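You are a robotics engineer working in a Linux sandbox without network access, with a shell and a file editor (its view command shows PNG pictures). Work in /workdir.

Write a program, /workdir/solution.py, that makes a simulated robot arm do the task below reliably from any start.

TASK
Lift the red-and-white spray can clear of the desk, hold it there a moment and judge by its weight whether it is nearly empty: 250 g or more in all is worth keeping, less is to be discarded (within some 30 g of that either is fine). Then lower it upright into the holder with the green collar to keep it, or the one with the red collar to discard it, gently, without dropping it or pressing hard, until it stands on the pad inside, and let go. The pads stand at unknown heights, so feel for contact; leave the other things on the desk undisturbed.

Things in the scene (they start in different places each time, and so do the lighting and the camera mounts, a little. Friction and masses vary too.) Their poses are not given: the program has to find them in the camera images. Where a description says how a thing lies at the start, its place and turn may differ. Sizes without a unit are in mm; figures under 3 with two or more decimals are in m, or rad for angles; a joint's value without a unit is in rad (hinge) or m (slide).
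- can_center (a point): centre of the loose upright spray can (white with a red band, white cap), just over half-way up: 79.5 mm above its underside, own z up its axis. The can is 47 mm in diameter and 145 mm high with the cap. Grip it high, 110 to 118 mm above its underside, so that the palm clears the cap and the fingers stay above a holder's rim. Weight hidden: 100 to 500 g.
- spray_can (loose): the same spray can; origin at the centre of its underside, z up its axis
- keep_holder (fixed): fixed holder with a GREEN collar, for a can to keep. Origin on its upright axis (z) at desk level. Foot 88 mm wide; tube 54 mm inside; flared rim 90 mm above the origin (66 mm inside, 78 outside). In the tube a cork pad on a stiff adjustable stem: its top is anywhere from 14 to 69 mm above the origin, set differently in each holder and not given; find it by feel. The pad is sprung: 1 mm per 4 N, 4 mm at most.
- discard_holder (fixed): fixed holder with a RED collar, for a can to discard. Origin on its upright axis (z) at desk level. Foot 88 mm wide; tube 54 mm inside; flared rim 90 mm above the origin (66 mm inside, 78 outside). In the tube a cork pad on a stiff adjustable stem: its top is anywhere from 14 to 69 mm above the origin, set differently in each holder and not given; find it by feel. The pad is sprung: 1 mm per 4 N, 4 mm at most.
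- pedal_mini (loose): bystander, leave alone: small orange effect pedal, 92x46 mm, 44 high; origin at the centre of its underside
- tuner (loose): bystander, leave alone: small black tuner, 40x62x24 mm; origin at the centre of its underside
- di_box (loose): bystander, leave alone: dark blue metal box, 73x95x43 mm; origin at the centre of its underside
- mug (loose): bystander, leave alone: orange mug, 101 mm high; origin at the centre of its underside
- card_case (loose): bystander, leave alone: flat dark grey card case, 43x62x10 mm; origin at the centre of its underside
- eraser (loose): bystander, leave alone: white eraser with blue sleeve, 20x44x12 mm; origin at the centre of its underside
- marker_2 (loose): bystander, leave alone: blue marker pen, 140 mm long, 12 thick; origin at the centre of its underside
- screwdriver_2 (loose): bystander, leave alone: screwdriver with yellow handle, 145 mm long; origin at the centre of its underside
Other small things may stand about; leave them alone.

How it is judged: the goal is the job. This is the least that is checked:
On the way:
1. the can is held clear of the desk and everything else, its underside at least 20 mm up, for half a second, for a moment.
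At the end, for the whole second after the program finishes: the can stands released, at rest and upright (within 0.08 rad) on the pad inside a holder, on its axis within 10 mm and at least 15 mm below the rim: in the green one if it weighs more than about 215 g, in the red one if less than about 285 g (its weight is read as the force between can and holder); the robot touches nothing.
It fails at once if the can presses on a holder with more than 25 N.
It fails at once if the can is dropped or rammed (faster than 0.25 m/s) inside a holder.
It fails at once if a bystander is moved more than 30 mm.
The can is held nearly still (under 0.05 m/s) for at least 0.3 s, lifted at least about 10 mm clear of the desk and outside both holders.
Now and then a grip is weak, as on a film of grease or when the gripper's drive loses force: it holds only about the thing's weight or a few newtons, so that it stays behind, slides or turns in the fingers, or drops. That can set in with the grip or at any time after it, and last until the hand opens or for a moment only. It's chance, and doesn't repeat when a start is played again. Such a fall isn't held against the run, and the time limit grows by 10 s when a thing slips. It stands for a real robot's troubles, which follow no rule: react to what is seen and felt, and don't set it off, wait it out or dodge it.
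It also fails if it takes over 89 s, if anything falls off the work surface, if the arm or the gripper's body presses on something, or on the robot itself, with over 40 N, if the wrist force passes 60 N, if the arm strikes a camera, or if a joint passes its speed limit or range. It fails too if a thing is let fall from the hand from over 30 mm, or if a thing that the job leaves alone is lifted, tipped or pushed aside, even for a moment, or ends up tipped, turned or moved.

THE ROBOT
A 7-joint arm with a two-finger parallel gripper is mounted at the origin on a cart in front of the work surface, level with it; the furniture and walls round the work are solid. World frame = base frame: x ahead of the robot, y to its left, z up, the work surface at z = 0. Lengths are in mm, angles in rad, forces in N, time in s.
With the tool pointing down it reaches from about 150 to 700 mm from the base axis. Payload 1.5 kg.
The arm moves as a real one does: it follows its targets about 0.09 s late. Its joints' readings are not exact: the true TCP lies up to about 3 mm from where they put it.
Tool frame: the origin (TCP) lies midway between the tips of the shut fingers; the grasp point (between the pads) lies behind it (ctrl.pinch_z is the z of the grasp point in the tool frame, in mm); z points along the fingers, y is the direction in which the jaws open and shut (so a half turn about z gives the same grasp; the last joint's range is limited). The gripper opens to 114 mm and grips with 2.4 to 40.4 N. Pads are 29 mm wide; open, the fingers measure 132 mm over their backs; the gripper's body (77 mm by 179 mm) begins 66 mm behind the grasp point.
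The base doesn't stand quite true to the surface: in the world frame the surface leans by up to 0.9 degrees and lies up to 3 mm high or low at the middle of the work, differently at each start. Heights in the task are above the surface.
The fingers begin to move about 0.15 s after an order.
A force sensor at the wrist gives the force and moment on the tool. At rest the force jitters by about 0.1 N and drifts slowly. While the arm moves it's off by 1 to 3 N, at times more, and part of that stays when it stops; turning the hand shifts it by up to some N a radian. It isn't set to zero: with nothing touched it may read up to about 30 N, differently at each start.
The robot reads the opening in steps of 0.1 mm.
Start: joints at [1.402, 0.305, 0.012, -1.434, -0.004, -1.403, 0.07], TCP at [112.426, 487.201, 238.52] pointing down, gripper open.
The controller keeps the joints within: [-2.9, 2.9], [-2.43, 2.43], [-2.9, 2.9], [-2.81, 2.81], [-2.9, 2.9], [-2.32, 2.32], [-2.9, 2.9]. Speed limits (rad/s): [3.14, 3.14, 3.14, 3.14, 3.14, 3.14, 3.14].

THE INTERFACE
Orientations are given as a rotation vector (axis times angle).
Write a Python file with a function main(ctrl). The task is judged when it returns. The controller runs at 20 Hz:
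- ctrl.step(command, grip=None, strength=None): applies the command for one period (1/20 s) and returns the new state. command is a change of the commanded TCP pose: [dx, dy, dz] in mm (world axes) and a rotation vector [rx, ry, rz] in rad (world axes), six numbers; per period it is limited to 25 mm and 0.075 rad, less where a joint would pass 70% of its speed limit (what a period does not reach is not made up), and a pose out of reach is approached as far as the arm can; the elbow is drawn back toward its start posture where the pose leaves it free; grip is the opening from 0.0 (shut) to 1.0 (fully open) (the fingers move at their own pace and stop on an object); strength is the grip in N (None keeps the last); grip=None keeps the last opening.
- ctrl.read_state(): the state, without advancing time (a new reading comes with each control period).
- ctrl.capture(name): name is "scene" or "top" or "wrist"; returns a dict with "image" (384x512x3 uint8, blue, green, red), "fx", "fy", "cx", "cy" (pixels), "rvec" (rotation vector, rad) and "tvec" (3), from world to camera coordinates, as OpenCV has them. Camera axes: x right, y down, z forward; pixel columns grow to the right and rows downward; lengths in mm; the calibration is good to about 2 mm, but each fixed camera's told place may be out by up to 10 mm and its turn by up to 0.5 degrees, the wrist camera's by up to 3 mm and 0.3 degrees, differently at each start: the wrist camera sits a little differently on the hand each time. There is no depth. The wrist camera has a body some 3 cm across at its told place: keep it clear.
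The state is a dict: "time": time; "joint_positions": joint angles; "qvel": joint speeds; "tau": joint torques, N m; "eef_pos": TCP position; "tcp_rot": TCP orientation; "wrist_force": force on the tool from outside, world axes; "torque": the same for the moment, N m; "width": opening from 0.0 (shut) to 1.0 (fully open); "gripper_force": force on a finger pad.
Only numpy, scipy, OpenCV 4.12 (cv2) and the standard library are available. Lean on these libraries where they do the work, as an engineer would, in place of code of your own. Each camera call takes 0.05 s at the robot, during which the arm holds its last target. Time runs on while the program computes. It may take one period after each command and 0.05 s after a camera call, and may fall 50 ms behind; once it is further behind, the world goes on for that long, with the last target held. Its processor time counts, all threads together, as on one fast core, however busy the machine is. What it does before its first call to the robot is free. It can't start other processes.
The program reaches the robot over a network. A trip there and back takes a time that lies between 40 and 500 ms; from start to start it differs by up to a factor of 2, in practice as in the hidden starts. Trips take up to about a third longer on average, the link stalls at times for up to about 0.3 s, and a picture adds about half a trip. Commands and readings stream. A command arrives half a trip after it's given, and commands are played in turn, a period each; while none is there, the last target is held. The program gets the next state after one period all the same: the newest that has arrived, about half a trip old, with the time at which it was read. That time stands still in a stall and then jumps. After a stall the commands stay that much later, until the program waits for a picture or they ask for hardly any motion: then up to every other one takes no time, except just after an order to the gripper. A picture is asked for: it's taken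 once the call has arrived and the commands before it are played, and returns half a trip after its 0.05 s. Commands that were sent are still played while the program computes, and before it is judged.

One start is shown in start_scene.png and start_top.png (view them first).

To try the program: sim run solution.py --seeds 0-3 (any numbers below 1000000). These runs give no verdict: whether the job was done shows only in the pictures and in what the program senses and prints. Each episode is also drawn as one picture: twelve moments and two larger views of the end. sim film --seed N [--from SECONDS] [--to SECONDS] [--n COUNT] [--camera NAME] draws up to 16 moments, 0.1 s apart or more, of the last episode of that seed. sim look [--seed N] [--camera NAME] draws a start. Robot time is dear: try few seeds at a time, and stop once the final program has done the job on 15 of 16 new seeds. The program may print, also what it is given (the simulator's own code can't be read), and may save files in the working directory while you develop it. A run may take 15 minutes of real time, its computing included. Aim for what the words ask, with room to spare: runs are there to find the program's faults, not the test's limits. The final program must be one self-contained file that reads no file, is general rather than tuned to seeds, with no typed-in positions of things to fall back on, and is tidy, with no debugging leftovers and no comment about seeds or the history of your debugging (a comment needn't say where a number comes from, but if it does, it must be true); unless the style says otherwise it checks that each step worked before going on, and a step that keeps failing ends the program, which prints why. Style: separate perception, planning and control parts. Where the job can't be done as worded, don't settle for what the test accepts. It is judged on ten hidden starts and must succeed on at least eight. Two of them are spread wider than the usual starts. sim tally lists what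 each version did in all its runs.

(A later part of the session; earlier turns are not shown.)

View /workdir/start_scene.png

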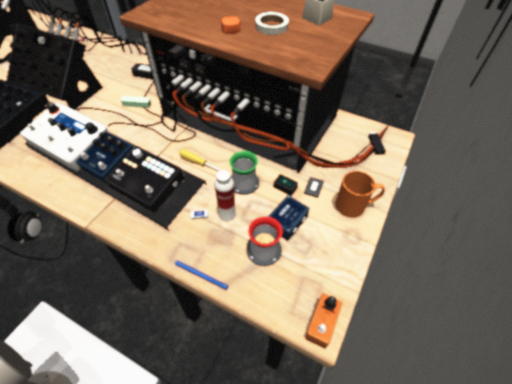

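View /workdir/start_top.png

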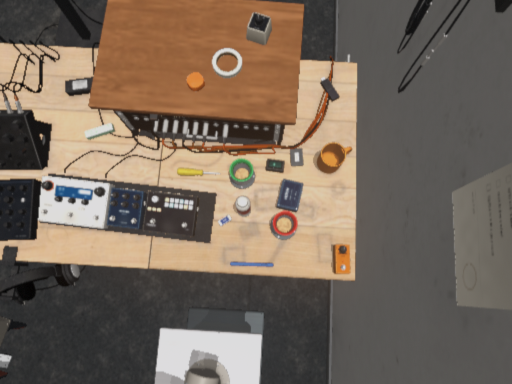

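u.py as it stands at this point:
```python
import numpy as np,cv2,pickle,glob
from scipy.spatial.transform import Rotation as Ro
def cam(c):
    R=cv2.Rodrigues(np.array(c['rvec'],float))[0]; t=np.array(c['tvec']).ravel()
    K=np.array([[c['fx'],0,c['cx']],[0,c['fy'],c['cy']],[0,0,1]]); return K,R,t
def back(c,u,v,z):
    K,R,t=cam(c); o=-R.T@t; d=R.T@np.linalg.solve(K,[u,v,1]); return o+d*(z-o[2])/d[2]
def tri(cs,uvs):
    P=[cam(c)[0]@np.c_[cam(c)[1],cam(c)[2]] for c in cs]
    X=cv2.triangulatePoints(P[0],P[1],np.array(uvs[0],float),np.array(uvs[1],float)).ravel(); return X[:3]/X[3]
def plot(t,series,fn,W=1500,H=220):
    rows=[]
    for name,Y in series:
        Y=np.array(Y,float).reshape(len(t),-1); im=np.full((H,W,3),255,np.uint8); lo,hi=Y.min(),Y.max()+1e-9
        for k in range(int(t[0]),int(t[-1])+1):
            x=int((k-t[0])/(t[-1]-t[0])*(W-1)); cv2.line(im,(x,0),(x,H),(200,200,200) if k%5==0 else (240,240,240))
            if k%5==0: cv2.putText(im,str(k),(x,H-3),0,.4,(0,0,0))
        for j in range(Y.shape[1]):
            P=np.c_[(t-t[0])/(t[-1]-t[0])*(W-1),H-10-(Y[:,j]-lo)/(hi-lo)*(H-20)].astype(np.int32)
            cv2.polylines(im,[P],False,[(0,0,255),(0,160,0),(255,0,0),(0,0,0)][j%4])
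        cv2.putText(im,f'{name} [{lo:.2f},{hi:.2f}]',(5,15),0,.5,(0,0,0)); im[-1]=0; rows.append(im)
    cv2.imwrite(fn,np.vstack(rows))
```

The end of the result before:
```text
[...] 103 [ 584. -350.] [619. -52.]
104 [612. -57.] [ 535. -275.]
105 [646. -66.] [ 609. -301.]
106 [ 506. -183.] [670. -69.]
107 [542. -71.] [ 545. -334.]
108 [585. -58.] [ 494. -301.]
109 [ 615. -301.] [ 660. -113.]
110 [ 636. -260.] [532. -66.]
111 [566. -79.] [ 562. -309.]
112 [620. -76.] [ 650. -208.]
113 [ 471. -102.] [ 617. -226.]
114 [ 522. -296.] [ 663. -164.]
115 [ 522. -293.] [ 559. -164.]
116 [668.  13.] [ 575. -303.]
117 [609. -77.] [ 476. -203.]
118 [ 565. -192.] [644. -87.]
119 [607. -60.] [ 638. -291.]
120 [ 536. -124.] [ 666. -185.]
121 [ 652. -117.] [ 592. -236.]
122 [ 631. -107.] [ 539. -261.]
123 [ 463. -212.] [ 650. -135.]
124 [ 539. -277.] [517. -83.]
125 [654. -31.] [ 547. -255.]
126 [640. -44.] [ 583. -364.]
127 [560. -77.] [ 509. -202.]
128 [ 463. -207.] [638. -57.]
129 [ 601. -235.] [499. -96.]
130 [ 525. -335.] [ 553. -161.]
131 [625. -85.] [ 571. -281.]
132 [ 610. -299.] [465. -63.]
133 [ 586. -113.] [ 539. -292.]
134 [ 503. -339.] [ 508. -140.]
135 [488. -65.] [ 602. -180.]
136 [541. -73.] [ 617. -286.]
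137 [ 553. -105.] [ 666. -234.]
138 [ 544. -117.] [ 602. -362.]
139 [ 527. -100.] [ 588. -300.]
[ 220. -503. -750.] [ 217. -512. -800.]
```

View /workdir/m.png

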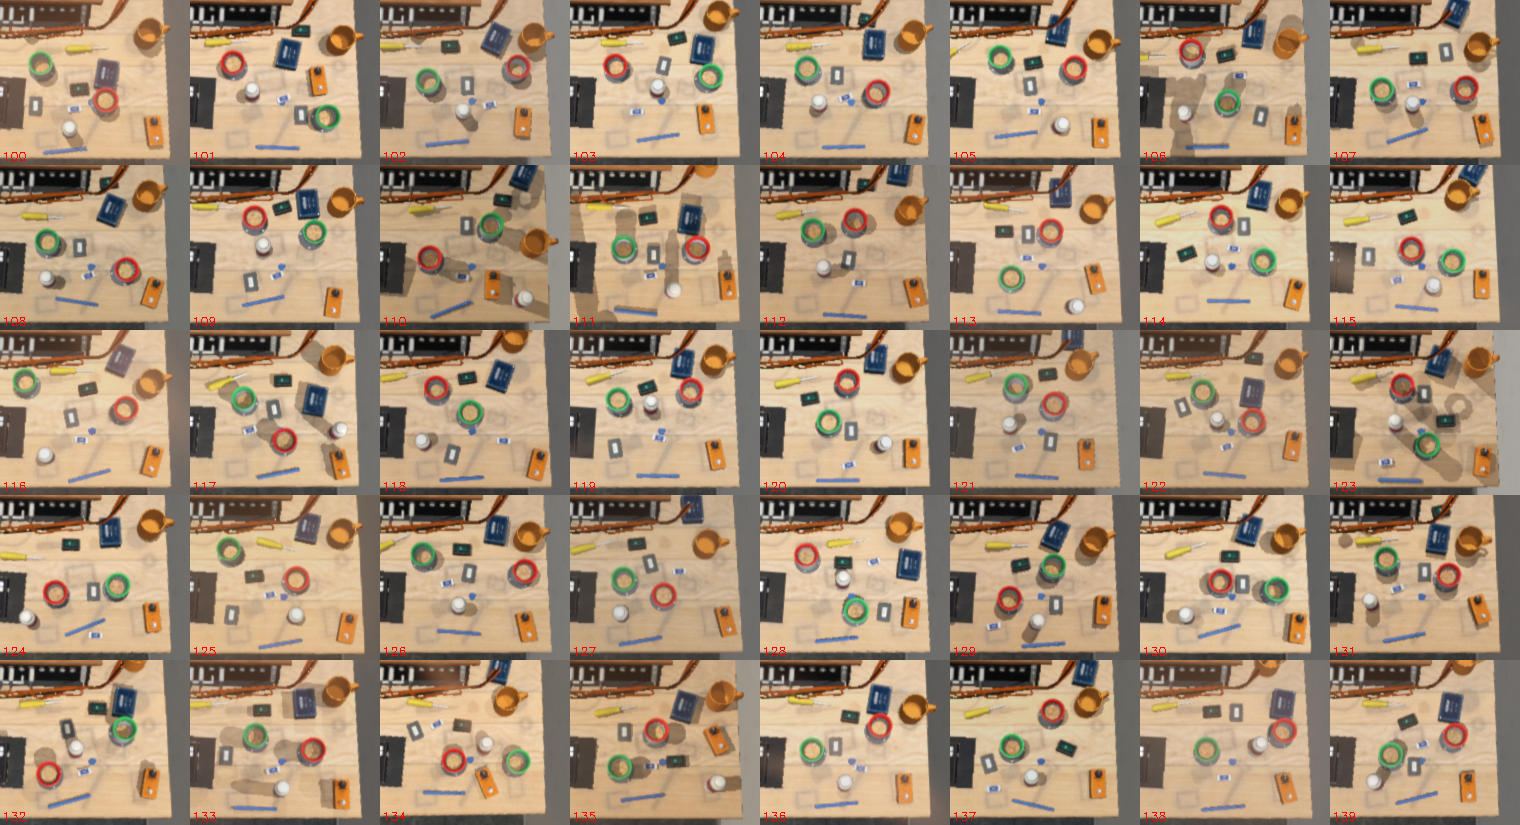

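```bash
cd /workdir; cat > kin.py <<'E'
from u import *
from scipy.optimize import least_squares
np.set_printoptions(precision=3,suppress=True,linewidth=200)
log,caps=pickle.load(open('d/e1.pkl','rb'))
L=log[:330:4]
def fk(q,p):
    R=np.eye(3);x=np.zeros(3)
    ax=['z','y','z','y','z','y','z'];sg=[1,1,1,-1,1,-1,1]
    off=[[0,0,0],[p[4],0,p[0]],[0,0,0],[p[5],0,p[1]],[p[6],0,0],[p[7],0,p[2]],[p[8],0,0]]
    for i in range(7):
        x=x+R@off[i];R=R@Ro.from_euler(ax[i],sg[i]*q[i]).as_matrix()
    return x+R@[0,0,p[3]],R
for l in L[::20]:
    print(Ro.from_matrix(fk(l['joint_positions'],np.zeros(9))[1].T@Ro.from_rotvec(l['tcp_rot']).as_matrix()).as_rotvec())
for n in (4,9):
  r=least_squares(lambda p:np.concatenate([fk(l['joint_positions'],np.r_[p,np.zeros(9-n)])[0]-l['eef_pos'] for l in L]),np.r_[[300.]*4,np.zeros(n-4)])
  print(r.x,np.abs(r.fun).max())
o=pickle.load(open(glob.glob('d/p_*')[0],'rb'));T,S=o['top'],o['scene']
def t(a,b): return tri([T,S],[np.array(a)/2,(np.array(b)-[0,768])/2])
print('socket',t((680,99),(808,1090)),'cord',t((792,170),(921,920)))
print('green',tri([caps[0],caps[3]],[(164,330),(232,190)]), back(caps[3],232,190,90), 'red',back(caps[4],234.5,188,90), back(caps[4],435,217,90))
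print('deskedge',back(caps[4],60,20,0),back(caps[4],72,240,0))
cv2.imwrite('m.png',np.hstack([cv2.resize(caps[3]['image'],None,fx=2,fy=2),cv2.resize(caps[5]['image'],None,fx=2,fy=2)]))
E
python3 kin.py
```

```text
[ 0.    -0.     3.142]
[0.    0.    3.142]
[-0.    -0.     3.142]
[-0.    -0.     3.142]
[ 0.    -0.    -3.142]
[250.599 387.948 380.483 317.187] 38.24672785551377
[ 126.455  519.89   359.528  490.876    0.075  -51.758  386.961 -543.86     0.071] 36.15777087999355
socket [1366.878 -505.458 -402.671] cord [ 828.086 -489.697  347.929]
green [636.401 -98.396  91.402] [636.707 -98.793  90.   ] red [ 624.249 -269.371   90.   ] [635.352 -98.831  90.   ]
deskedge [ 498.046 -448.542    0.   ] [ 723.418 -446.202    0.   ]
```

```bash
cd /workdir; cat > kin.py <<'E'
from u import *
np.set_printoptions(precision=2,suppress=True,linewidth=200)
log,caps=pickle.load(open('d/e1.pkl','rb'))
A=[];b=[]
ax=['z','y','z','y','z','y','z'];sg=[1,1,1,-1,1,-1,1]
for l in log[:330]:
    R=np.eye(3);Rs=[]
    for i in range(7):
        R=R@Ro.from_euler(ax[i],sg[i]*l['joint_positions'][i]).as_matrix();Rs.append(R)
    A.append(np.c_[[0,0,1],Rs[1][:,2],Rs[2][:,0],Rs[2][:,1],Rs[3][:,0],Rs[3][:,2],Rs[4][:,1],Rs[5][:,0],Rs[5][:,2],Rs[0][:,0],Rs[0][:,1]]);b.append(l['eef_pos'])
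A=np.vstack(A);b=np.concatenate(b);x=np.linalg.lstsq(A,b,rcond=None)[0];print(x,np.abs(A@x-b).max())
E
python3 kin.py
```

```text
[201.98 438.39  -0.   -56.19  -0.   371.77 -34.7   -0.   319.31   0.    57.66] 1.9326762412674725e-12
```

```bash
cd /workdir; cat > shape.py <<'E'
from u import *
from scipy.optimize import least_squares
np.set_printoptions(precision=2,suppress=True,linewidth=200)
log,caps=pickle.load(open('d/e1.pkl','rb'))
def pr(c,X):
    K,R,t=cam(c);x=(X@R.T+t)@K.T;return x[:,:2]/x[:,2:]
def ring(p,r,z):
    a=np.linspace(0,2*np.pi,1440);return np.c_[p[0]+r*np.cos(a),p[1]+r*np.sin(a),0*a+z]
def d(c,p,r,z,pts):
    u=pr(c,ring(p,r,z));q=(np.array(pts)+.5)/5-.5+[160,110];cen=u.mean(0)
    i=np.linalg.norm(u[None]-q[:,None],axis=2).argmin(1);T=u[(i+1)%1439]-u[i-1];T/=np.linalg.norm(T,axis=1)[:,None];e=q-u[i];return e[:,0]*T[:,1]-e[:,1]*T[:,0]
c=caps[5]
def f(x):
    p=x[:2]
    return np.r_[d(c,p,23.5,0,[(405,140),(330,165),(490,180)]),d(c,p,23.5,x[2],[(395,188),(310,218),(490,228)]),d(c,p,23.5,x[3],[(370,273),(275,298),(470,305)]),
     d(c,p,23.5,x[4],[(187,440),(550,460),(205,520),(530,535)]),d(c,p,x[5],145,[(360,650),(270,612),(450,610),(360,402)]),d(c,p,x[5],x[6],[(365,366),(270,410),(460,415)])]
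r=least_squares(f,[458,-69,32,92,122,16,125],diff_step=1e-3);print(r.x,r.fun)
c=caps[3]
def f(x):
    p=x[:2]
    return np.r_[d(c,p,39,x[2],[(132,400),(592,410),(370,626),(365,180),(200,565),(535,560)]),d(c,p,x[3],x[4],[(211,380),(524,385),(370,529),(365,232)]),d(c,p,44,x[5],[(390,86),(596,290),(200,205)])]
r=least_squares(f,[636,-98,90,27,78,4],diff_step=1e-3);print(r.x,r.fun)
E
python3 shape.py
```

```text
[460.62 -66.04  40.42 110.32 124.18  16.13 133.7 ] [-2.74 -1.68 -1.9  -0.07  0.51 -0.29  0.09 -0.59  0.32 -1.08 -0.92  0.56 -0.01 -1.61 -0.71 -0.08  1.93 -0.49  0.31  0.5 ]
[639.5  -98.07  85.51  27.41  67.67  -6.38] [ 0.26  0.78  0.41 -0.09 -0.52 -0.33 -0.5  -0.03  0.33  0.23 -0.23 -0.88  0.53]
```

```bash
cd /workdir; cat > exp2.py <<'E'
import numpy as np, cv2, pickle, time
from scipy.spatial.transform import Rotation as Ro
def down(yaw,t): return Ro.from_euler('z',yaw)*Ro.from_euler('y',t)*Ro.from_euler('x',np.pi)
def main(ctrl):
    log=[];caps=[];marks=[]
    s=ctrl.read_state(); p=s['eef_pos'].copy(); R=Ro.from_rotvec(s['tcp_rot'])
    st=dict(p=p,R=R,t=0,yaw=np.arctan2(R.as_matrix()[1,0],R.as_matrix()[0,0]))
    def step(p,R,**k):
        s=ctrl.step(np.r_[p-st['p'],(R*st['R'].inv()).as_rotvec()],**k); st['p']=p;st['R']=R
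        log.append(dict(s,cmd=p.copy(),yaw=st['yaw'])); return s
    def move(p,yaw,T,polar=False,t=np.radians(15)):
        p0=st['p'].copy();y0=st['yaw'];p=np.array(p,float);n=int(T*20);t0=st['t']
        for i in range(1,n+1):
            a=i/n;a=a*a*(3-2*a)
            q=p0+(p-p0)*a
            if polar:
                r=np.hypot(*p0[:2])*(1-a)+np.hypot(*p[:2])*a; az=np.arctan2(p0[1],p0[0])*(1-a)+np.arctan2(p[1],p[0])*a
                q[:2]=r*np.cos(az),r*np.sin(az)
            st['t']=t0+(t-t0)*a
            st['yaw']=y0+(yaw-y0)*a; step(q,down(st['yaw'],st['t']))
    def wait(T,**k):
        for i in range(int(T*20)): step(st['p'],st['R'],**k)
    def cap(n='wrist'):
        c=ctrl.capture(n); c['s']=ctrl.read_state(); caps.append(c)
    y=np.radians(-165)
    move([560,-98,250],y,5,True);wait(.6);cap();wait(.3)
    s=log[-1];st['p']=s['eef_pos'].copy();st['R']=Ro.from_rotvec(s['tcp_rot'])
    for q in [[638,-98,225],[625,-200,225],[460,-67,190],[400,-67,170]]:
        move(q,y,1.3);wait(.4);cap();print(log[-1]['joint_positions'])
    move([460,-67,190],y,.8);move([462,-67,103],y,1.3);wait(.6);cap();wait(.7)
    wait(2,grip=0,strength=30);cap()
    move([462,-67,135],y,1.);wait(1.5);cap()
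    move([462,-67,106],y,1.2);move([462,-67,101],y,2);wait(1);wait(1.5,grip=.7);move([462,-67,190],y,1.)
    pickle.dump((log,caps),open('d/e2.pkl','wb'))
E
sim run exp2.py --seeds 0;python3 -c "
from u import *
log,caps=pickle.load(open('d/e2.pkl','rb'))
g=lambda k:np.array([l[k] for l in log])[-260:]
t=g('time');F=g('wrist_force')
plot(t,[('z',g('eef_pos')[:,2]),('err',np.clip(g('eef_pos')-g('cmd'),-8,8)),('Fxy',F[:,:2]),('Fz',F[:,2]),('w',g('width')*114),('gf',g('gripper_force'))],'m.png',H=170)
w=[c['image'] for c in caps]
cv2.imwrite('m2.png',np.vstack([np.hstack(w[:4]),np.hstack(w[4:])]));print(g('width')[::10]*114,g('gripper_force')[::10])
"
```

View /workdir/m.png

View /workdir/m2.png

```text
seed 0: ran (34.54 s)
  peaks (forces smoothed over 0.04 s; joint_speed as a share of its limit): {'wrist_N': 7.59, 'joint_speed': 0.25}
  printed:
    [-0.07397802  0.49872906 -0.13141929 -1.21698533  0.18718361 -1.19656212
      2.649411  ]
    [-0.30674231  0.52565687 -0.03403266 -1.16264843  0.17221733 -1.23907047
      2.51070588]
    [-0.12467706  0.11541441 -0.03042061 -1.82085596  0.13305606 -0.96764854
      2.66537204]
    [-0.09274502  0.00366109 -0.07610296 -2.00300102  0.13862869 -0.90074597
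      2.637547  ]
seed 0 drawn, picture: /workdir/pics/film_3_0.png
1 run
[114.02694328 114.02694328 114.02694328 114.02694328 114.02694328
 102.73471639  46.51906513  46.39632353  46.39632353  46.39632353
  46.39632353  46.39632353  46.39632353  46.39632353  46.39632353
  46.39632353  46.39632353  46.39632353  46.39632353  46.39632353
  46.39632353  46.39632353  46.39632353  79.53655462  79.78203782
  79.78203782] [ 0.          0.          0.          0.          0.          0.
 30.08635584 29.98304838 29.98311932 29.98289988 29.98257089 29.98275882
 29.98305017 29.98288823 29.98274015 29.98266354 29.98235366 29.98270101
 29.98276999 29.98283735 29.98412297 29.98448798 29.98456931  0.
  0.          0.        ]
```

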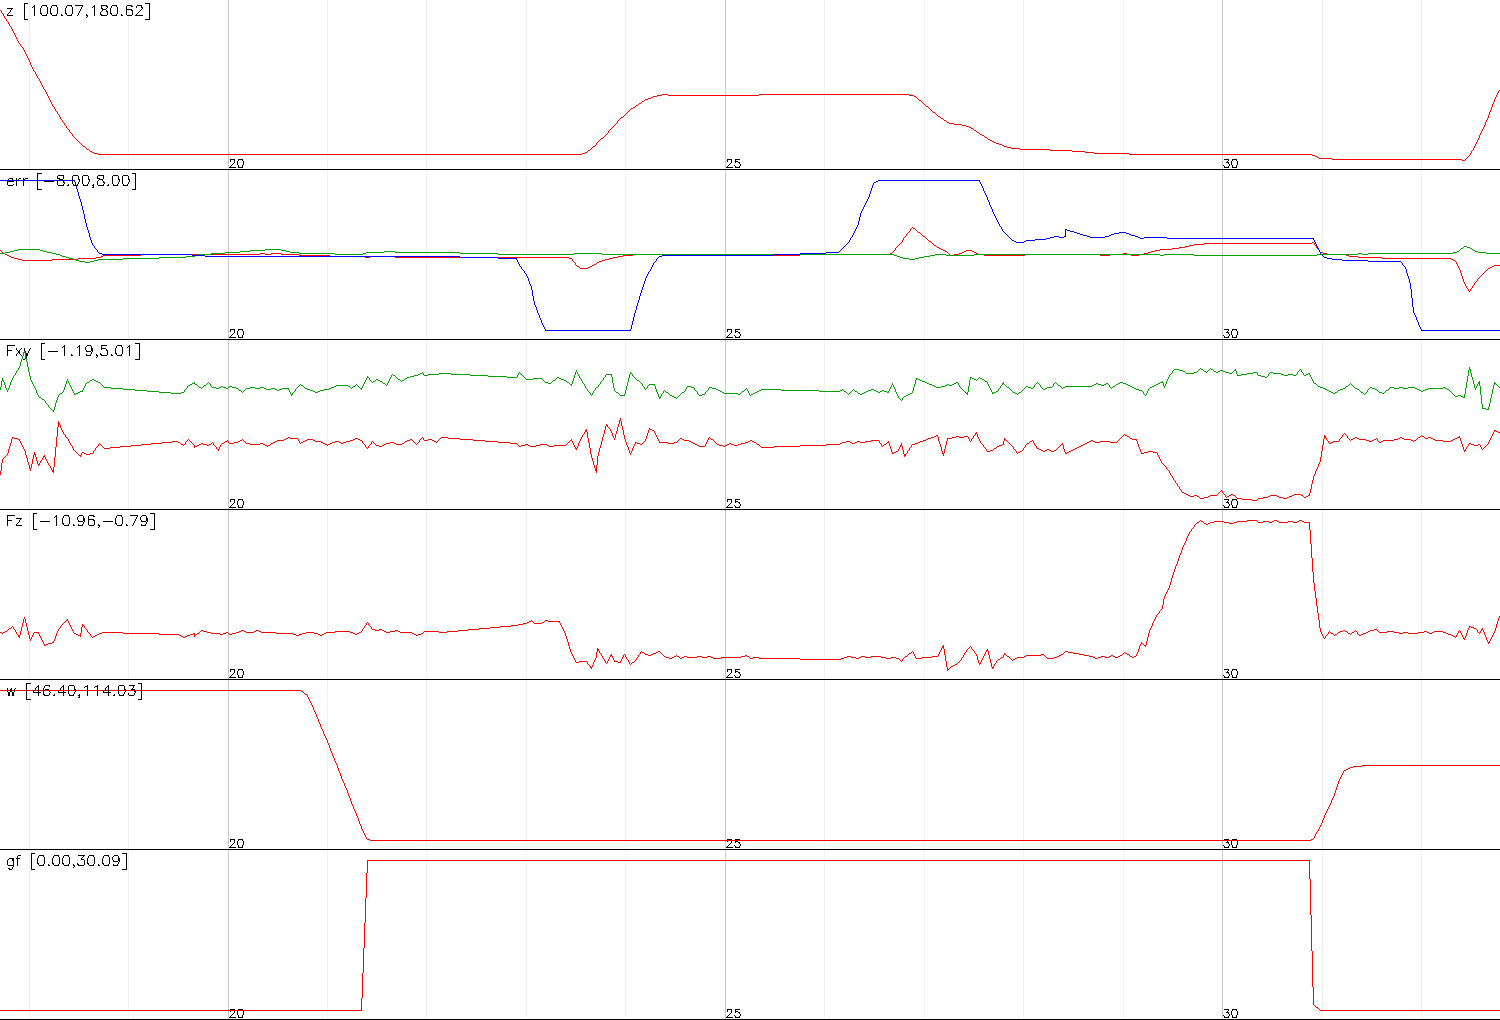

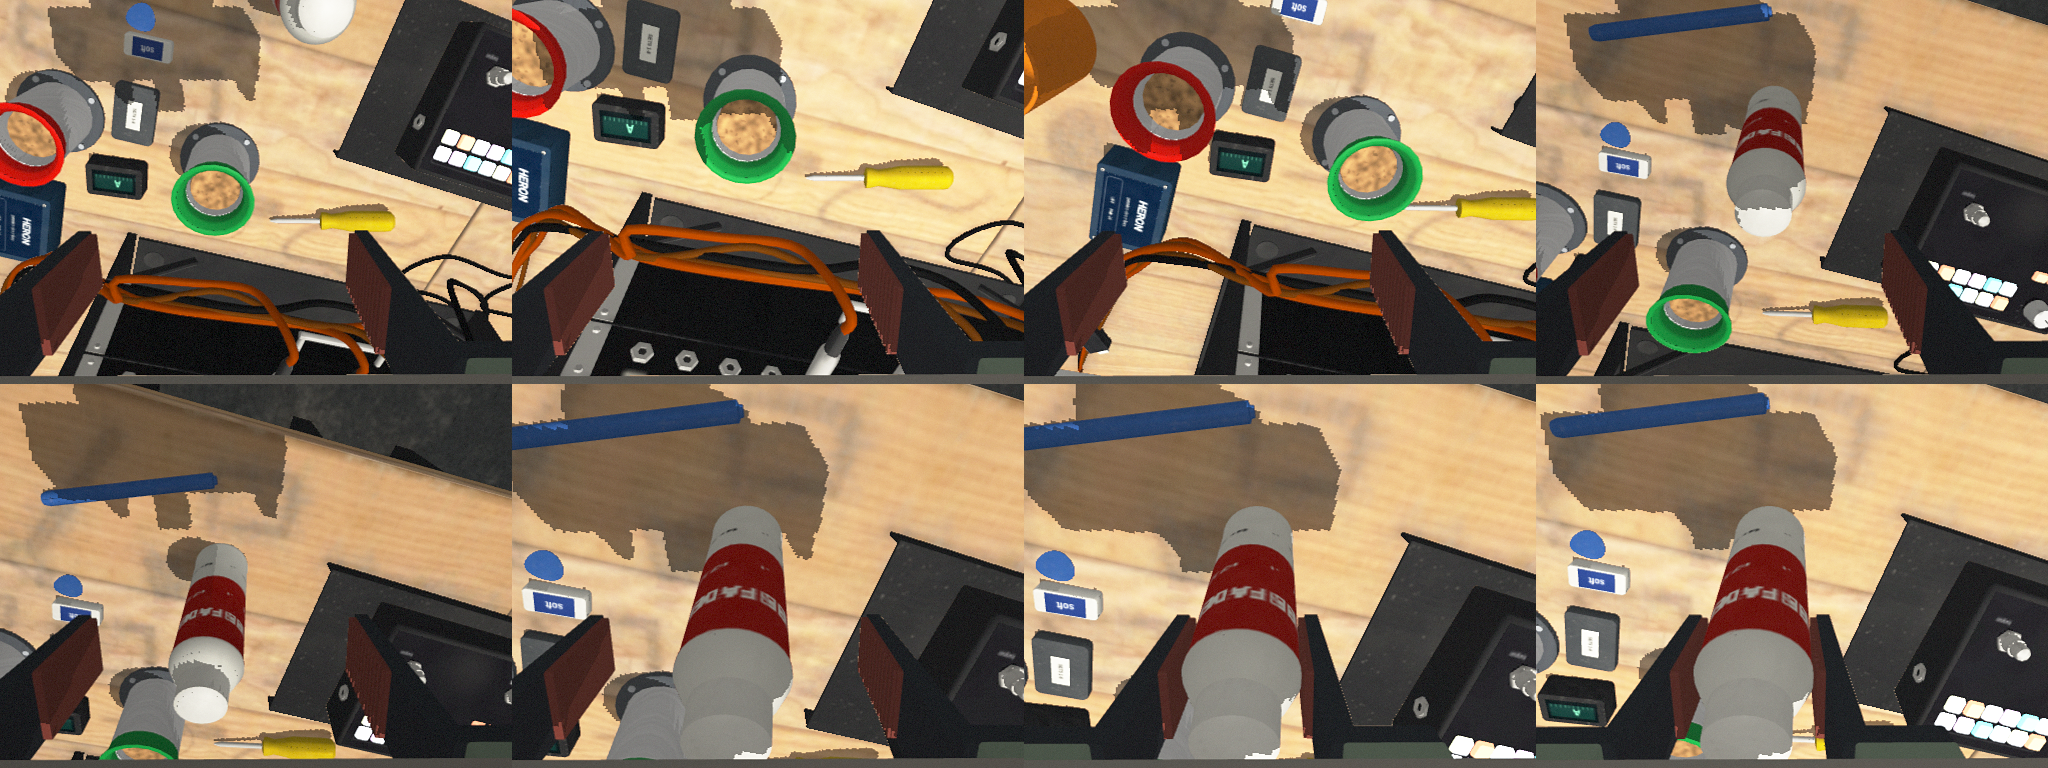

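```bash
cd /workdir; cat > p1.py <<'E'
"""Weigh a spray can in the hand and stand it in the keep or the discard holder.

Lengths are in mm, forces in N, angles in rad and times in s.
"""
from collections import deque, namedtuple

import cv2
import numpy as np
from scipy.ndimage import gaussian_filter1d, map_coordinates
from scipy.optimize import least_squares
from scipy.spatial.transform import Rotation

UP = np.array([0.0, 0.0, 1.0])

# The can; heights are above its underside.
CAN_RADIUS, CAN_HEIGHT = 23.5, 145.0
BAND_LOW, BAND_HIGH, SHOULDER = 37.0, 99.0, 120.0
CAP_RADIUS = 16.0
KEEP_WEIGHT = 0.250 * 9.81

# The holders; heights are above the desk.
RIM_HEIGHT, RIM_RADIUS, TUBE_RADIUS, THROAT_HEIGHT = 90.0, 39.0, 27.0, 74.0
PAD_LOWEST, PAD_HIGHEST, PAD_STIFFNESS = 14.0, 69.0, 4.0


class Failure(Exception):
    """A step can't be done; the message says why."""


# A body of revolution: the centre of its underside and the unit vector up its axis.
Body = namedtuple("Body", "base axis")
Pose = namedtuple("Pose", "pos rot")


def unit(v):
    return v / np.linalg.norm(v, axis=-1, keepdims=True)


def angle_between(a, b):
    return float(np.arccos(np.clip(a @ b, -1.0, 1.0)))


def across(axis, hint):
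    """Two unit vectors square to `axis`, the first as near to `hint` as can be."""
    first = unit(hint - (hint @ axis) * axis)
    return first, np.cross(axis, first)


# ------------------------------------------------------------------ perception

class View:
    """A calibrated picture, with maps of how red, green and white each pixel is."""

    def __init__(self, shot):
        self.rot = Rotation.from_rotvec(np.ravel(shot["rvec"])).as_matrix()
        self.shift = np.ravel(shot["tvec"]).astype(float)
        self.focal = np.array([shot["fx"], shot["fy"]])
        self.centre = np.array([shot["cx"], shot["cy"]])
        self.eye = -self.rot.T @ self.shift
        self.image = shot["image"].astype(np.float32)
        b, g, r = cv2.split(cv2.GaussianBlur(self.image, (0, 0), 0.7))
        top, bottom = np.maximum(np.maximum(b, g), r), np.minimum(np.minimum(b, g), r)
        self.maps = {
            "red": self._ramp((r - g - 1.5 * np.abs(g - b)) / (r + 20), 0.1, 0.35),
            "green": self._ramp((g - np.maximum(r, b)) / (g + 30), 0.03, 0.18),
            "white": self._ramp((top - bottom) / (top + 1), 0.28, 0.14) * self._ramp(top, 60, 100),
        }

    @staticmethod
    def _ramp(values, zero, one):
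        return np.clip((values - zero) / (one - zero), 0, 1)

    def project(self, points):
        local = points @ self.rot.T + self.shift
        return local[..., :2] / np.maximum(local[..., 2:], 1.0) * self.focal + self.centre

    def shows(self, pixels, margin=0):
        size = np.array(self.image.shape[1::-1])
        return np.all((pixels >= margin) & (pixels <= size - 1 - margin), axis=-1)

    def colour_at(self, colour, points):
        """A colour map at an (n, m, 3) array of world points; zero outside the picture."""
        pixels = self.project(points).astype(np.float32)
        return cv2.remap(self.maps[colour], pixels, None, cv2.INTER_LINEAR)


def grid(centre, half_widths, step):
    axes = [np.arange(-(half // step), half // step + 1) * step for half in half_widths]
    return centre + np.stack(np.meshgrid(*axes, indexing="ij"), axis=-1).reshape(-1, 3)


def circle(radius, height, count=16):
    turn = np.linspace(0, 2 * np.pi, count, endpoint=False)
    return np.column_stack([radius * np.cos(turn), radius * np.sin(turn), np.full(count, height)])


def holder_scores(view, colour, bases):
    """How well a ring of the colour, with none in or round it, fits at each base (0 to 1)."""
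    def mean(points):
        return view.colour_at(colour, bases[:, None] + points).mean(axis=1)
    ring = mean(circle(RIM_RADIUS - 4, RIM_HEIGHT - 2, 20))
    return ring - mean(circle(12, RIM_HEIGHT - 6, 6)) - mean(circle(RIM_RADIUS + 12, RIM_HEIGHT, 12))


def can_scores(view, bases, axis):
    """How well the can's red and white pattern fits at each base (0 to 1)."""
    sight = view.eye - bases
    front = unit(sight - np.outer(sight @ axis, axis))
    side = np.cross(axis, front)

    def mean(colour, radius, heights, turns=(-0.9, 0.0, 0.9)):
        points = [bases + h * axis + radius * (np.cos(t) * front + np.sin(t) * side)
                  for h in heights for t in turns]
        return view.colour_at(colour, np.stack(points, axis=1)).mean(axis=1)

    band = np.linspace(BAND_LOW + 7, BAND_HIGH - 7, 4)
    red = mean("red", CAN_RADIUS, band)
    beside = mean("red", CAN_RADIUS + 9, band[1:3], (-np.pi / 2, np.pi / 2))
    neck = mean("white", CAN_RADIUS, [BAND_HIGH + 10])
    cap = mean("white", 0.6 * CAP_RADIUS, [CAN_HEIGHT], (0.0, 1.6, 3.1, 4.7))
    foot = mean("white", CAN_RADIUS, [BAND_LOW / 2])
    return np.clip(red - 0.5 * beside, 0, 1) * (0.1 + 0.4 * neck + 0.3 * cap + 0.2 * foot)


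# Points on a model's outline, in the frame (towards the eye, sideways, up the axis): each with
# a neighbour that lies within the part, and the part's colour.
Outline = namedtuple("Outline", "points inner colours")


def outline_of(*pieces):
    return Outline(*(np.concatenate(field) for field in zip(*pieces)))


def piece(colour, radius, heights, turns, inner_radius, inner_rise):
    heights, turns = (a.ravel() for a in np.meshgrid(heights, turns))
    rays = np.column_stack([np.cos(turns), np.sin(turns)])
    return (np.column_stack([radius * rays, heights]),
            np.column_stack([inner_radius * rays, heights + inner_rise]),
            np.full(len(turns), colour))
E
cat > shape2.py <<'E'
from u import *
from p1 import *
np.set_printoptions(precision=2,suppress=True,linewidth=200)
log,c1=pickle.load(open('d/e1.pkl','rb'));log,c2=pickle.load(open('d/e2.pkl','rb'))
def edge(v,px,n,L=5):
    s=np.arange(-L,L+.01,.25);P=px[:,None]+s[None,:,None]*n[:,None]
    prof=cv2.remap(v.image,P.astype(np.float32),None,cv2.INTER_LINEAR)
    g=np.linalg.norm(gaussian_filter1d(prof,3,axis=1,order=1),axis=2);return s[g.argmax(1)],g.max(1)
def arc(v,b,r,h,kind):
    f,s=across(UP,v.eye-b);lim=np.arccos(r/np.linalg.norm((v.eye-b)[:2]))
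    t={'near':np.linspace(-1.1,1.1,20),'far':np.linspace(1.8,2*np.pi-1.8,20),'side':np.r_[np.linspace(1.4,2,5),np.linspace(-2,-1.4,5)]}[kind] if kind!='limb' else None
    if kind=='limb':
        t=np.repeat([lim,-lim],10);H=np.tile(np.linspace(*h,10),2)[:,None];T=np.tile(UP,(20,1))
    else: H=h;T=-np.sin(t)[:,None]*f+np.cos(t)[:,None]*s
    P=b+H*UP+r*(np.cos(t)[:,None]*f+np.sin(t)[:,None]*s);px=v.project(P);d=unit(v.project(P+T*.1)-px);return px,np.c_[d[:,1],-d[:,0]]
def run(views,model,x,tag):
    for it in range(8):
        obs=[]
        for v in views:
            for px,n in model(v,x):
                o,g=edge(v,px,n,7 if it<3 else 3);obs.append(px+o[:,None]*n)
        def f(x):
            m=[a for v in views for a in model(v,x)];return np.concatenate([((o-px)*n).sum(1) for o,(px,n) in zip(obs,m)])
        r=least_squares(f,x,loss='cauchy',f_scale=.5);x=r.x
    print(x,np.median(abs(r.fun)));ims=[]
    for v in views:
        im=cv2.resize(v.image.astype(np.uint8),None,fx=3,fy=3,interpolation=cv2.INTER_CUBIC);A=np.vstack([a[0] for a in model(v,x)])
        for p in A: cv2.circle(im,tuple(((p+.5)*3-.5).round().astype(int)),1,(255,255,0),-1)
        ims.append(cv2.getRectSubPix(im,(380,600),tuple(map(float,(A.max(0)+A.min(0))*1.5))))
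    return np.hstack(ims)
def can(v,x):
    b=x[:3];return [arc(v,b,x[3],0,'near'),arc(v,b,x[3],x[4],'near'),arc(v,b,x[3],x[5],'near'),arc(v,b,x[3],(x[4]+3,x[5]-3),'limb'),arc(v,b,x[6],x[7],'far')]
def hol(v,x):
    b=x[:3];return [arc(v,b,x[3],90,'far'),arc(v,b,x[4],x[5],'far'),arc(v,b,x[6],x[7],'near')]
a=run([View(c) for c in [c1[0],c1[5],c2[3],c2[4],c2[5]]],can,np.array([461,-67,0,23.5,37,99,16,145.]),'c')
b=run([View(c) for c in [c1[0],c1[3],c2[0],c2[1],c2[3]]],hol,np.array([637,-98,0,39,27,74,39,90.]),'h')
cv2.imwrite('m.png',np.vstack([a,b]))
E
python3 shape2.py
```

View /workdir/m.png

```text
[456.66 -66.47   3.94  22.65  34.06  95.81  19.78 142.05] 0.6731695271904686
[636.69 -98.45   6.26  37.16  26.91  71.92  35.97  77.8 ] 0.25423617559615885
```

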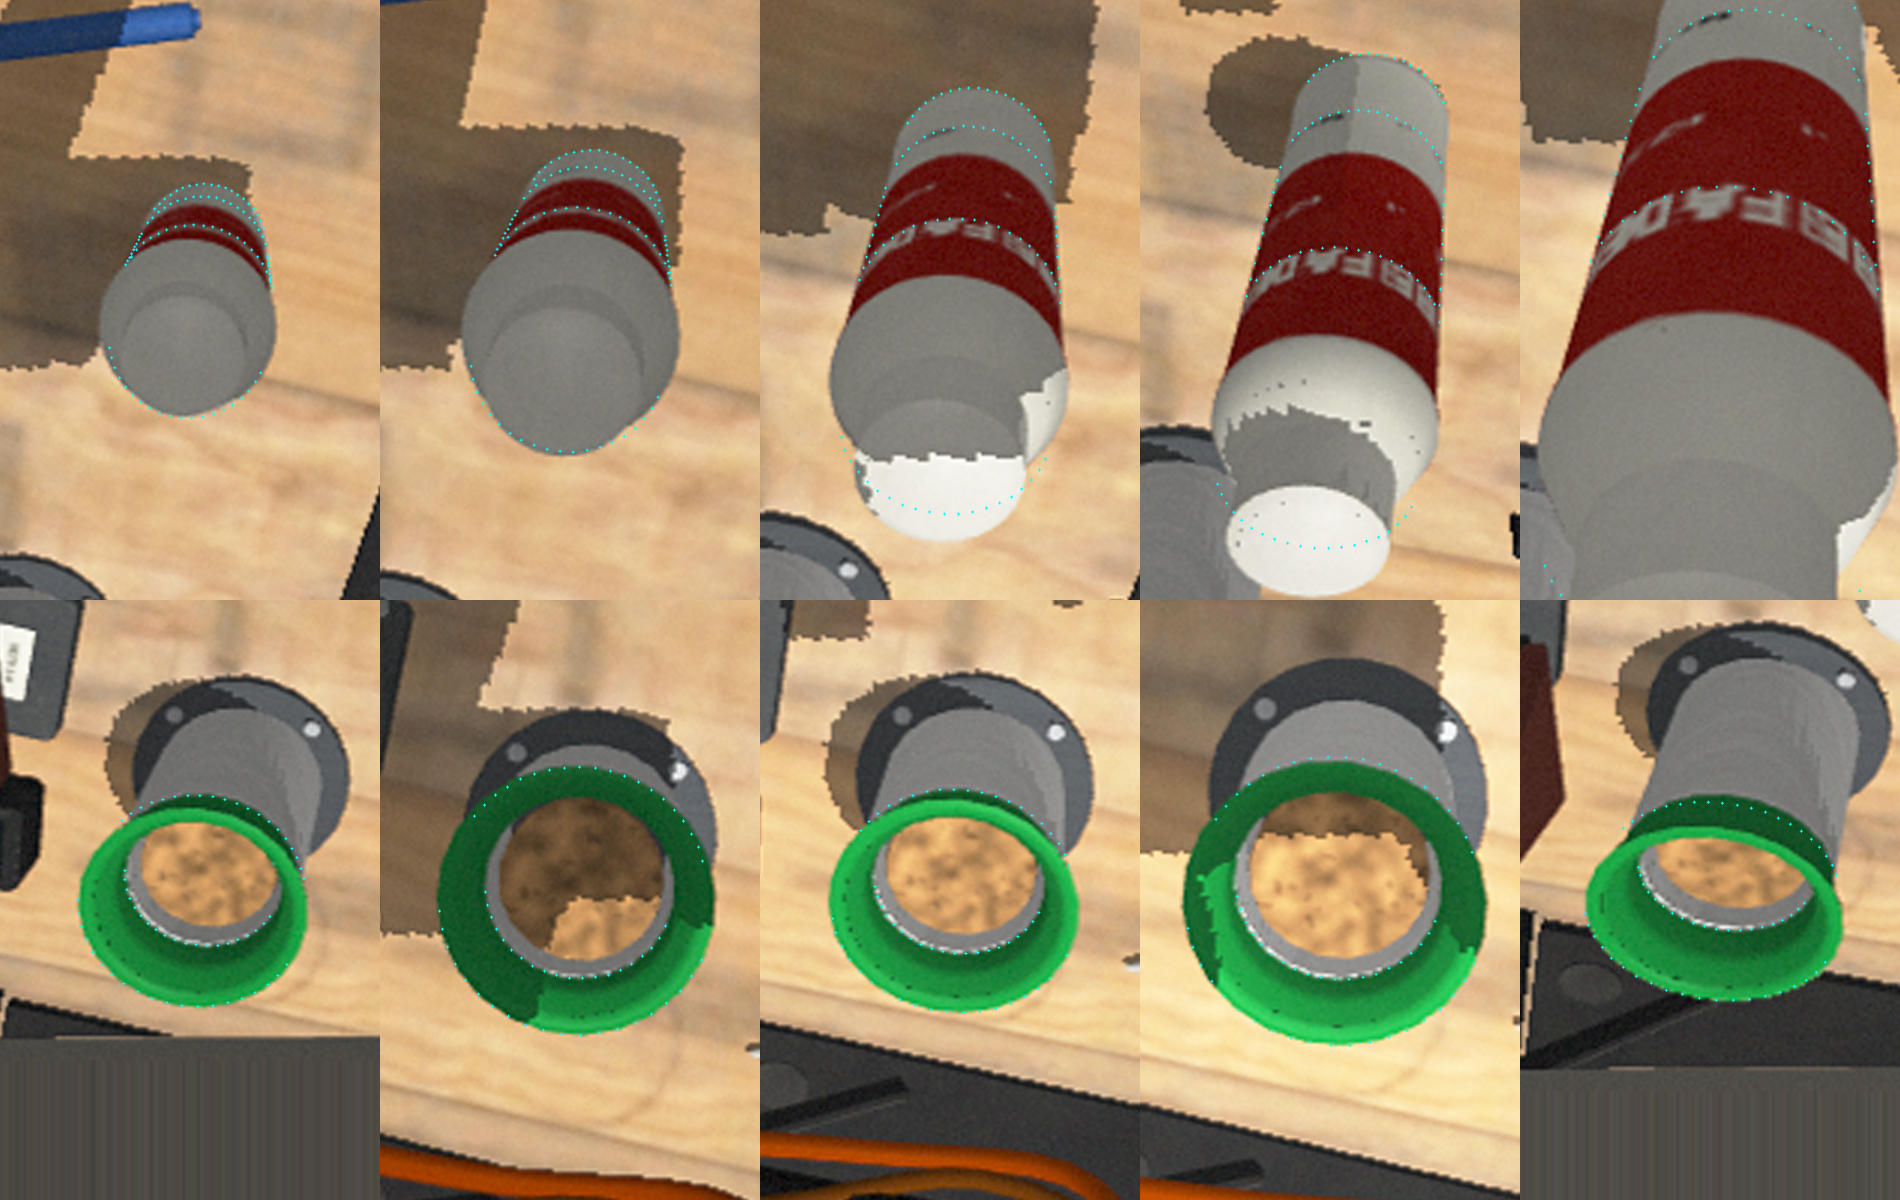

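```bash
cd /workdir; sed -i 's/461,-67,0,23.5,37,99,16,145./462,-67,1,23.5,42,111,16,148./; s/return \[arc(v,b,x\[3\],90,.far.),/return [arc(v,b,x[3],90,"far"),arc(v,b,x[3],90,"side"),arc(v,b,44,x[8],"near"),/; s/637,-98,0,39,27,74,39,90.\]/637,-98,2,38,27,76,34,74.,2]/; s/\[c1\[0\],c1\[3\],c2\[0\],c2\[1\],c2\[3\]\]/[c1[0],c2[2],c2[0],c2[1],c2[3]]/' shape2.py; python3 shape2.py
```

View /workdir/m.png

```text
[456.82 -66.53   3.95  22.75  55.31 118.93  14.78 156.79] 0.32000934913278434
[637.64 -98.54   4.49  37.45  26.53  73.09  34.64  74.68   1.59] 0.2748245852333152
/workdir/shape2.py:10: RuntimeWarning: invalid value encountered in arccos
  f,s=across(UP,v.eye-b);lim=np.arccos(r/np.linalg.norm((v.eye-b)[:2]))
```

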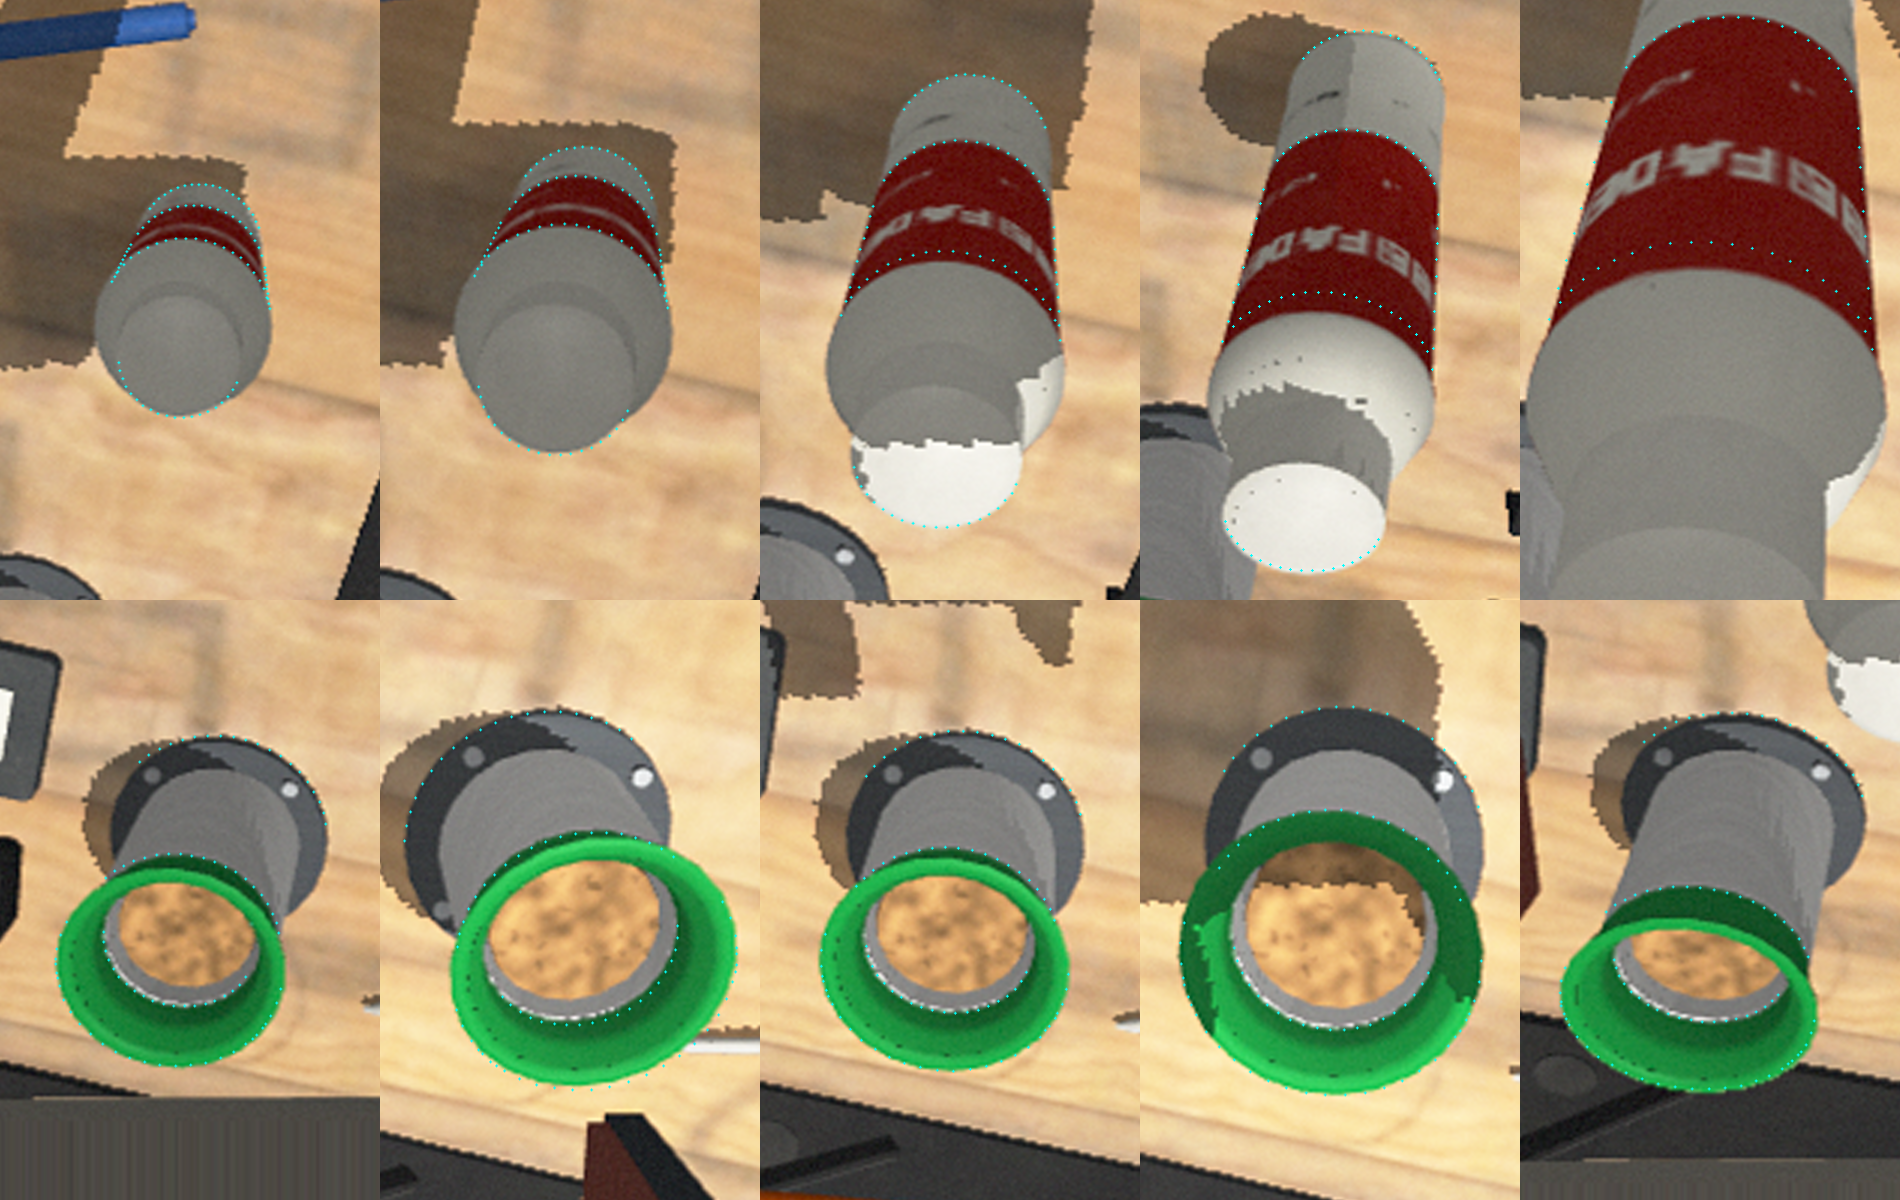

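```bash
cd /workdir; cat > ba.py <<'E'
from u import *
from p1 import *
np.set_printoptions(precision=3,suppress=True,linewidth=200)
log,c1=pickle.load(open('d/e1.pkl','rb'));log,c2=pickle.load(open('d/e2.pkl','rb'))
C=[c1[i] for i in (0,3,4,5)]+c2[:6];V=[View(c) for c in C]
for c,v in zip(C,V):
    Rt=Ro.from_rotvec(c['s']['tcp_rot']).as_matrix();print(Rt.T@(v.eye-c['s']['eef_pos']),Ro.from_matrix(Rt.T@v.rot.T).as_rotvec(),c['s']['eef_pos'],v.focal)
sift=cv2.SIFT_create(contrastThreshold=.02);KD=[sift.detectAndCompute(c['image'],None) for c in C];M=[]
for i in range(len(C)):
  for j in range(i):
    m=[a for a,b in cv2.BFMatcher().knnMatch(KD[i][1],KD[j][1],k=2) if a.distance<.65*b.distance]
    for a in m:
        p,q=KD[i][0][a.queryIdx].pt,KD[j][0][a.trainIdx].pt
        if np.hypot(p[0]-q[0],p[1]-q[1])>4: M.append((i,j,*p,*q))
M=np.array(M);I=M[:,0].astype(int);J=M[:,1].astype(int);print(len(M))
Rs=np.array([v.rot.T for v in V]);E=np.array([v.eye for v in V])
def ray(I,p,x):
    n=(p-.25-V[0].centre)/V[0].focal/(1+x[6]);n=n*(1+x[7]*(n**2).sum(1,keepdims=True))
    d=Ro.from_rotvec(x[3:6]).apply(np.c_[n,np.ones(len(n))]);return E[I]+Rs[I]@x[:3],unit(np.einsum('nij,nj->ni',Rs[I],d))
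def f(x):
    o1,d1=ray(I,M[:,2:4],x);o2,d2=ray(J,M[:,4:6],x);b=unit(o2-o1)
    return np.r_[(unit(np.cross(b,d1))*d2).sum(1)*386,x[:3]/4*.3,x[3:6]/.005*.3]
print(np.median(abs(f(np.zeros(8)))))
r=least_squares(f,np.zeros(8),loss='cauchy',f_scale=.3,x_scale=[1,1,1,.003,.003,.003,.01,.01]);print(r.x,np.median(abs(r.fun)))
for x in (np.zeros(8),r.x):
  o1,d1=ray(I,M[:,2:4],x);o2,d2=ray(J,M[:,4:6],x);n=np.cross(d1,d2);t=(np.cross(o2-o1,d2)*n).sum(1)/(n*n).sum(1);X=o1+t[:,None]*d1
  ok=(abs(r.fun[:len(M)])<.6)&(np.linalg.norm(n,axis=1)>.15)&(abs(X[:,2])<30);print(np.histogram(X[ok,2],np.arange(-20,30,2))[0])
E
python3 ba.py
```

```text
[  78.825   16.12  -163.217] [-0.221 -0.219  1.559] [460.483 -67.933 264.237] [386.373 386.373]
[  78.2     15.902 -162.62 ] [-0.22  -0.219  1.559] [627.698 -98.866 234.172] [386.373 386.373]
[  78.396   15.996 -162.514] [-0.22  -0.218  1.559] [ 617.501 -269.989  234.202] [386.373 386.373]
[  78.809   15.987 -163.299] [-0.221 -0.219  1.559] [460.963 -68.003 204.712] [386.373 386.373]
[  78.608   16.516 -163.163] [-0.221 -0.219  1.558] [562.471 -96.895 254.252] [386.373 386.373]
[  79.161   16.157 -163.453] [-0.221 -0.218  1.559] [639.084 -98.059 224.086] [386.373 386.373]
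[  77.909   17.151 -163.491] [-0.222 -0.218  1.555] [ 625.966 -199.758  223.731] [386.373 386.373]
[  78.838   15.99  -163.2  ] [-0.221 -0.219  1.561] [459.984 -67.026 190.755] [386.373 386.373]
[  78.834   16.013 -163.198] [-0.221 -0.219  1.559] [399.986 -66.923 170.065] [386.373 386.373]
[  78.867   16.015 -163.21 ] [-0.221 -0.219  1.559] [462.039 -67.303 103.071] [386.373 386.373]
2222
1.2468997387293321
[-2.692 -1.57  -3.499  0.003  0.007  0.008  0.006 -0.002] 0.3954522873757887
[  0   0   0   0   0   0   0   0   3  22  33  85 112  69  29  21  36  15  21   4   2   4   6   8]
[  0   0   0   0   0   0   0   1   3  10  34 123 130  34  21  33  16  22  15   3   4   4   9  15]
```

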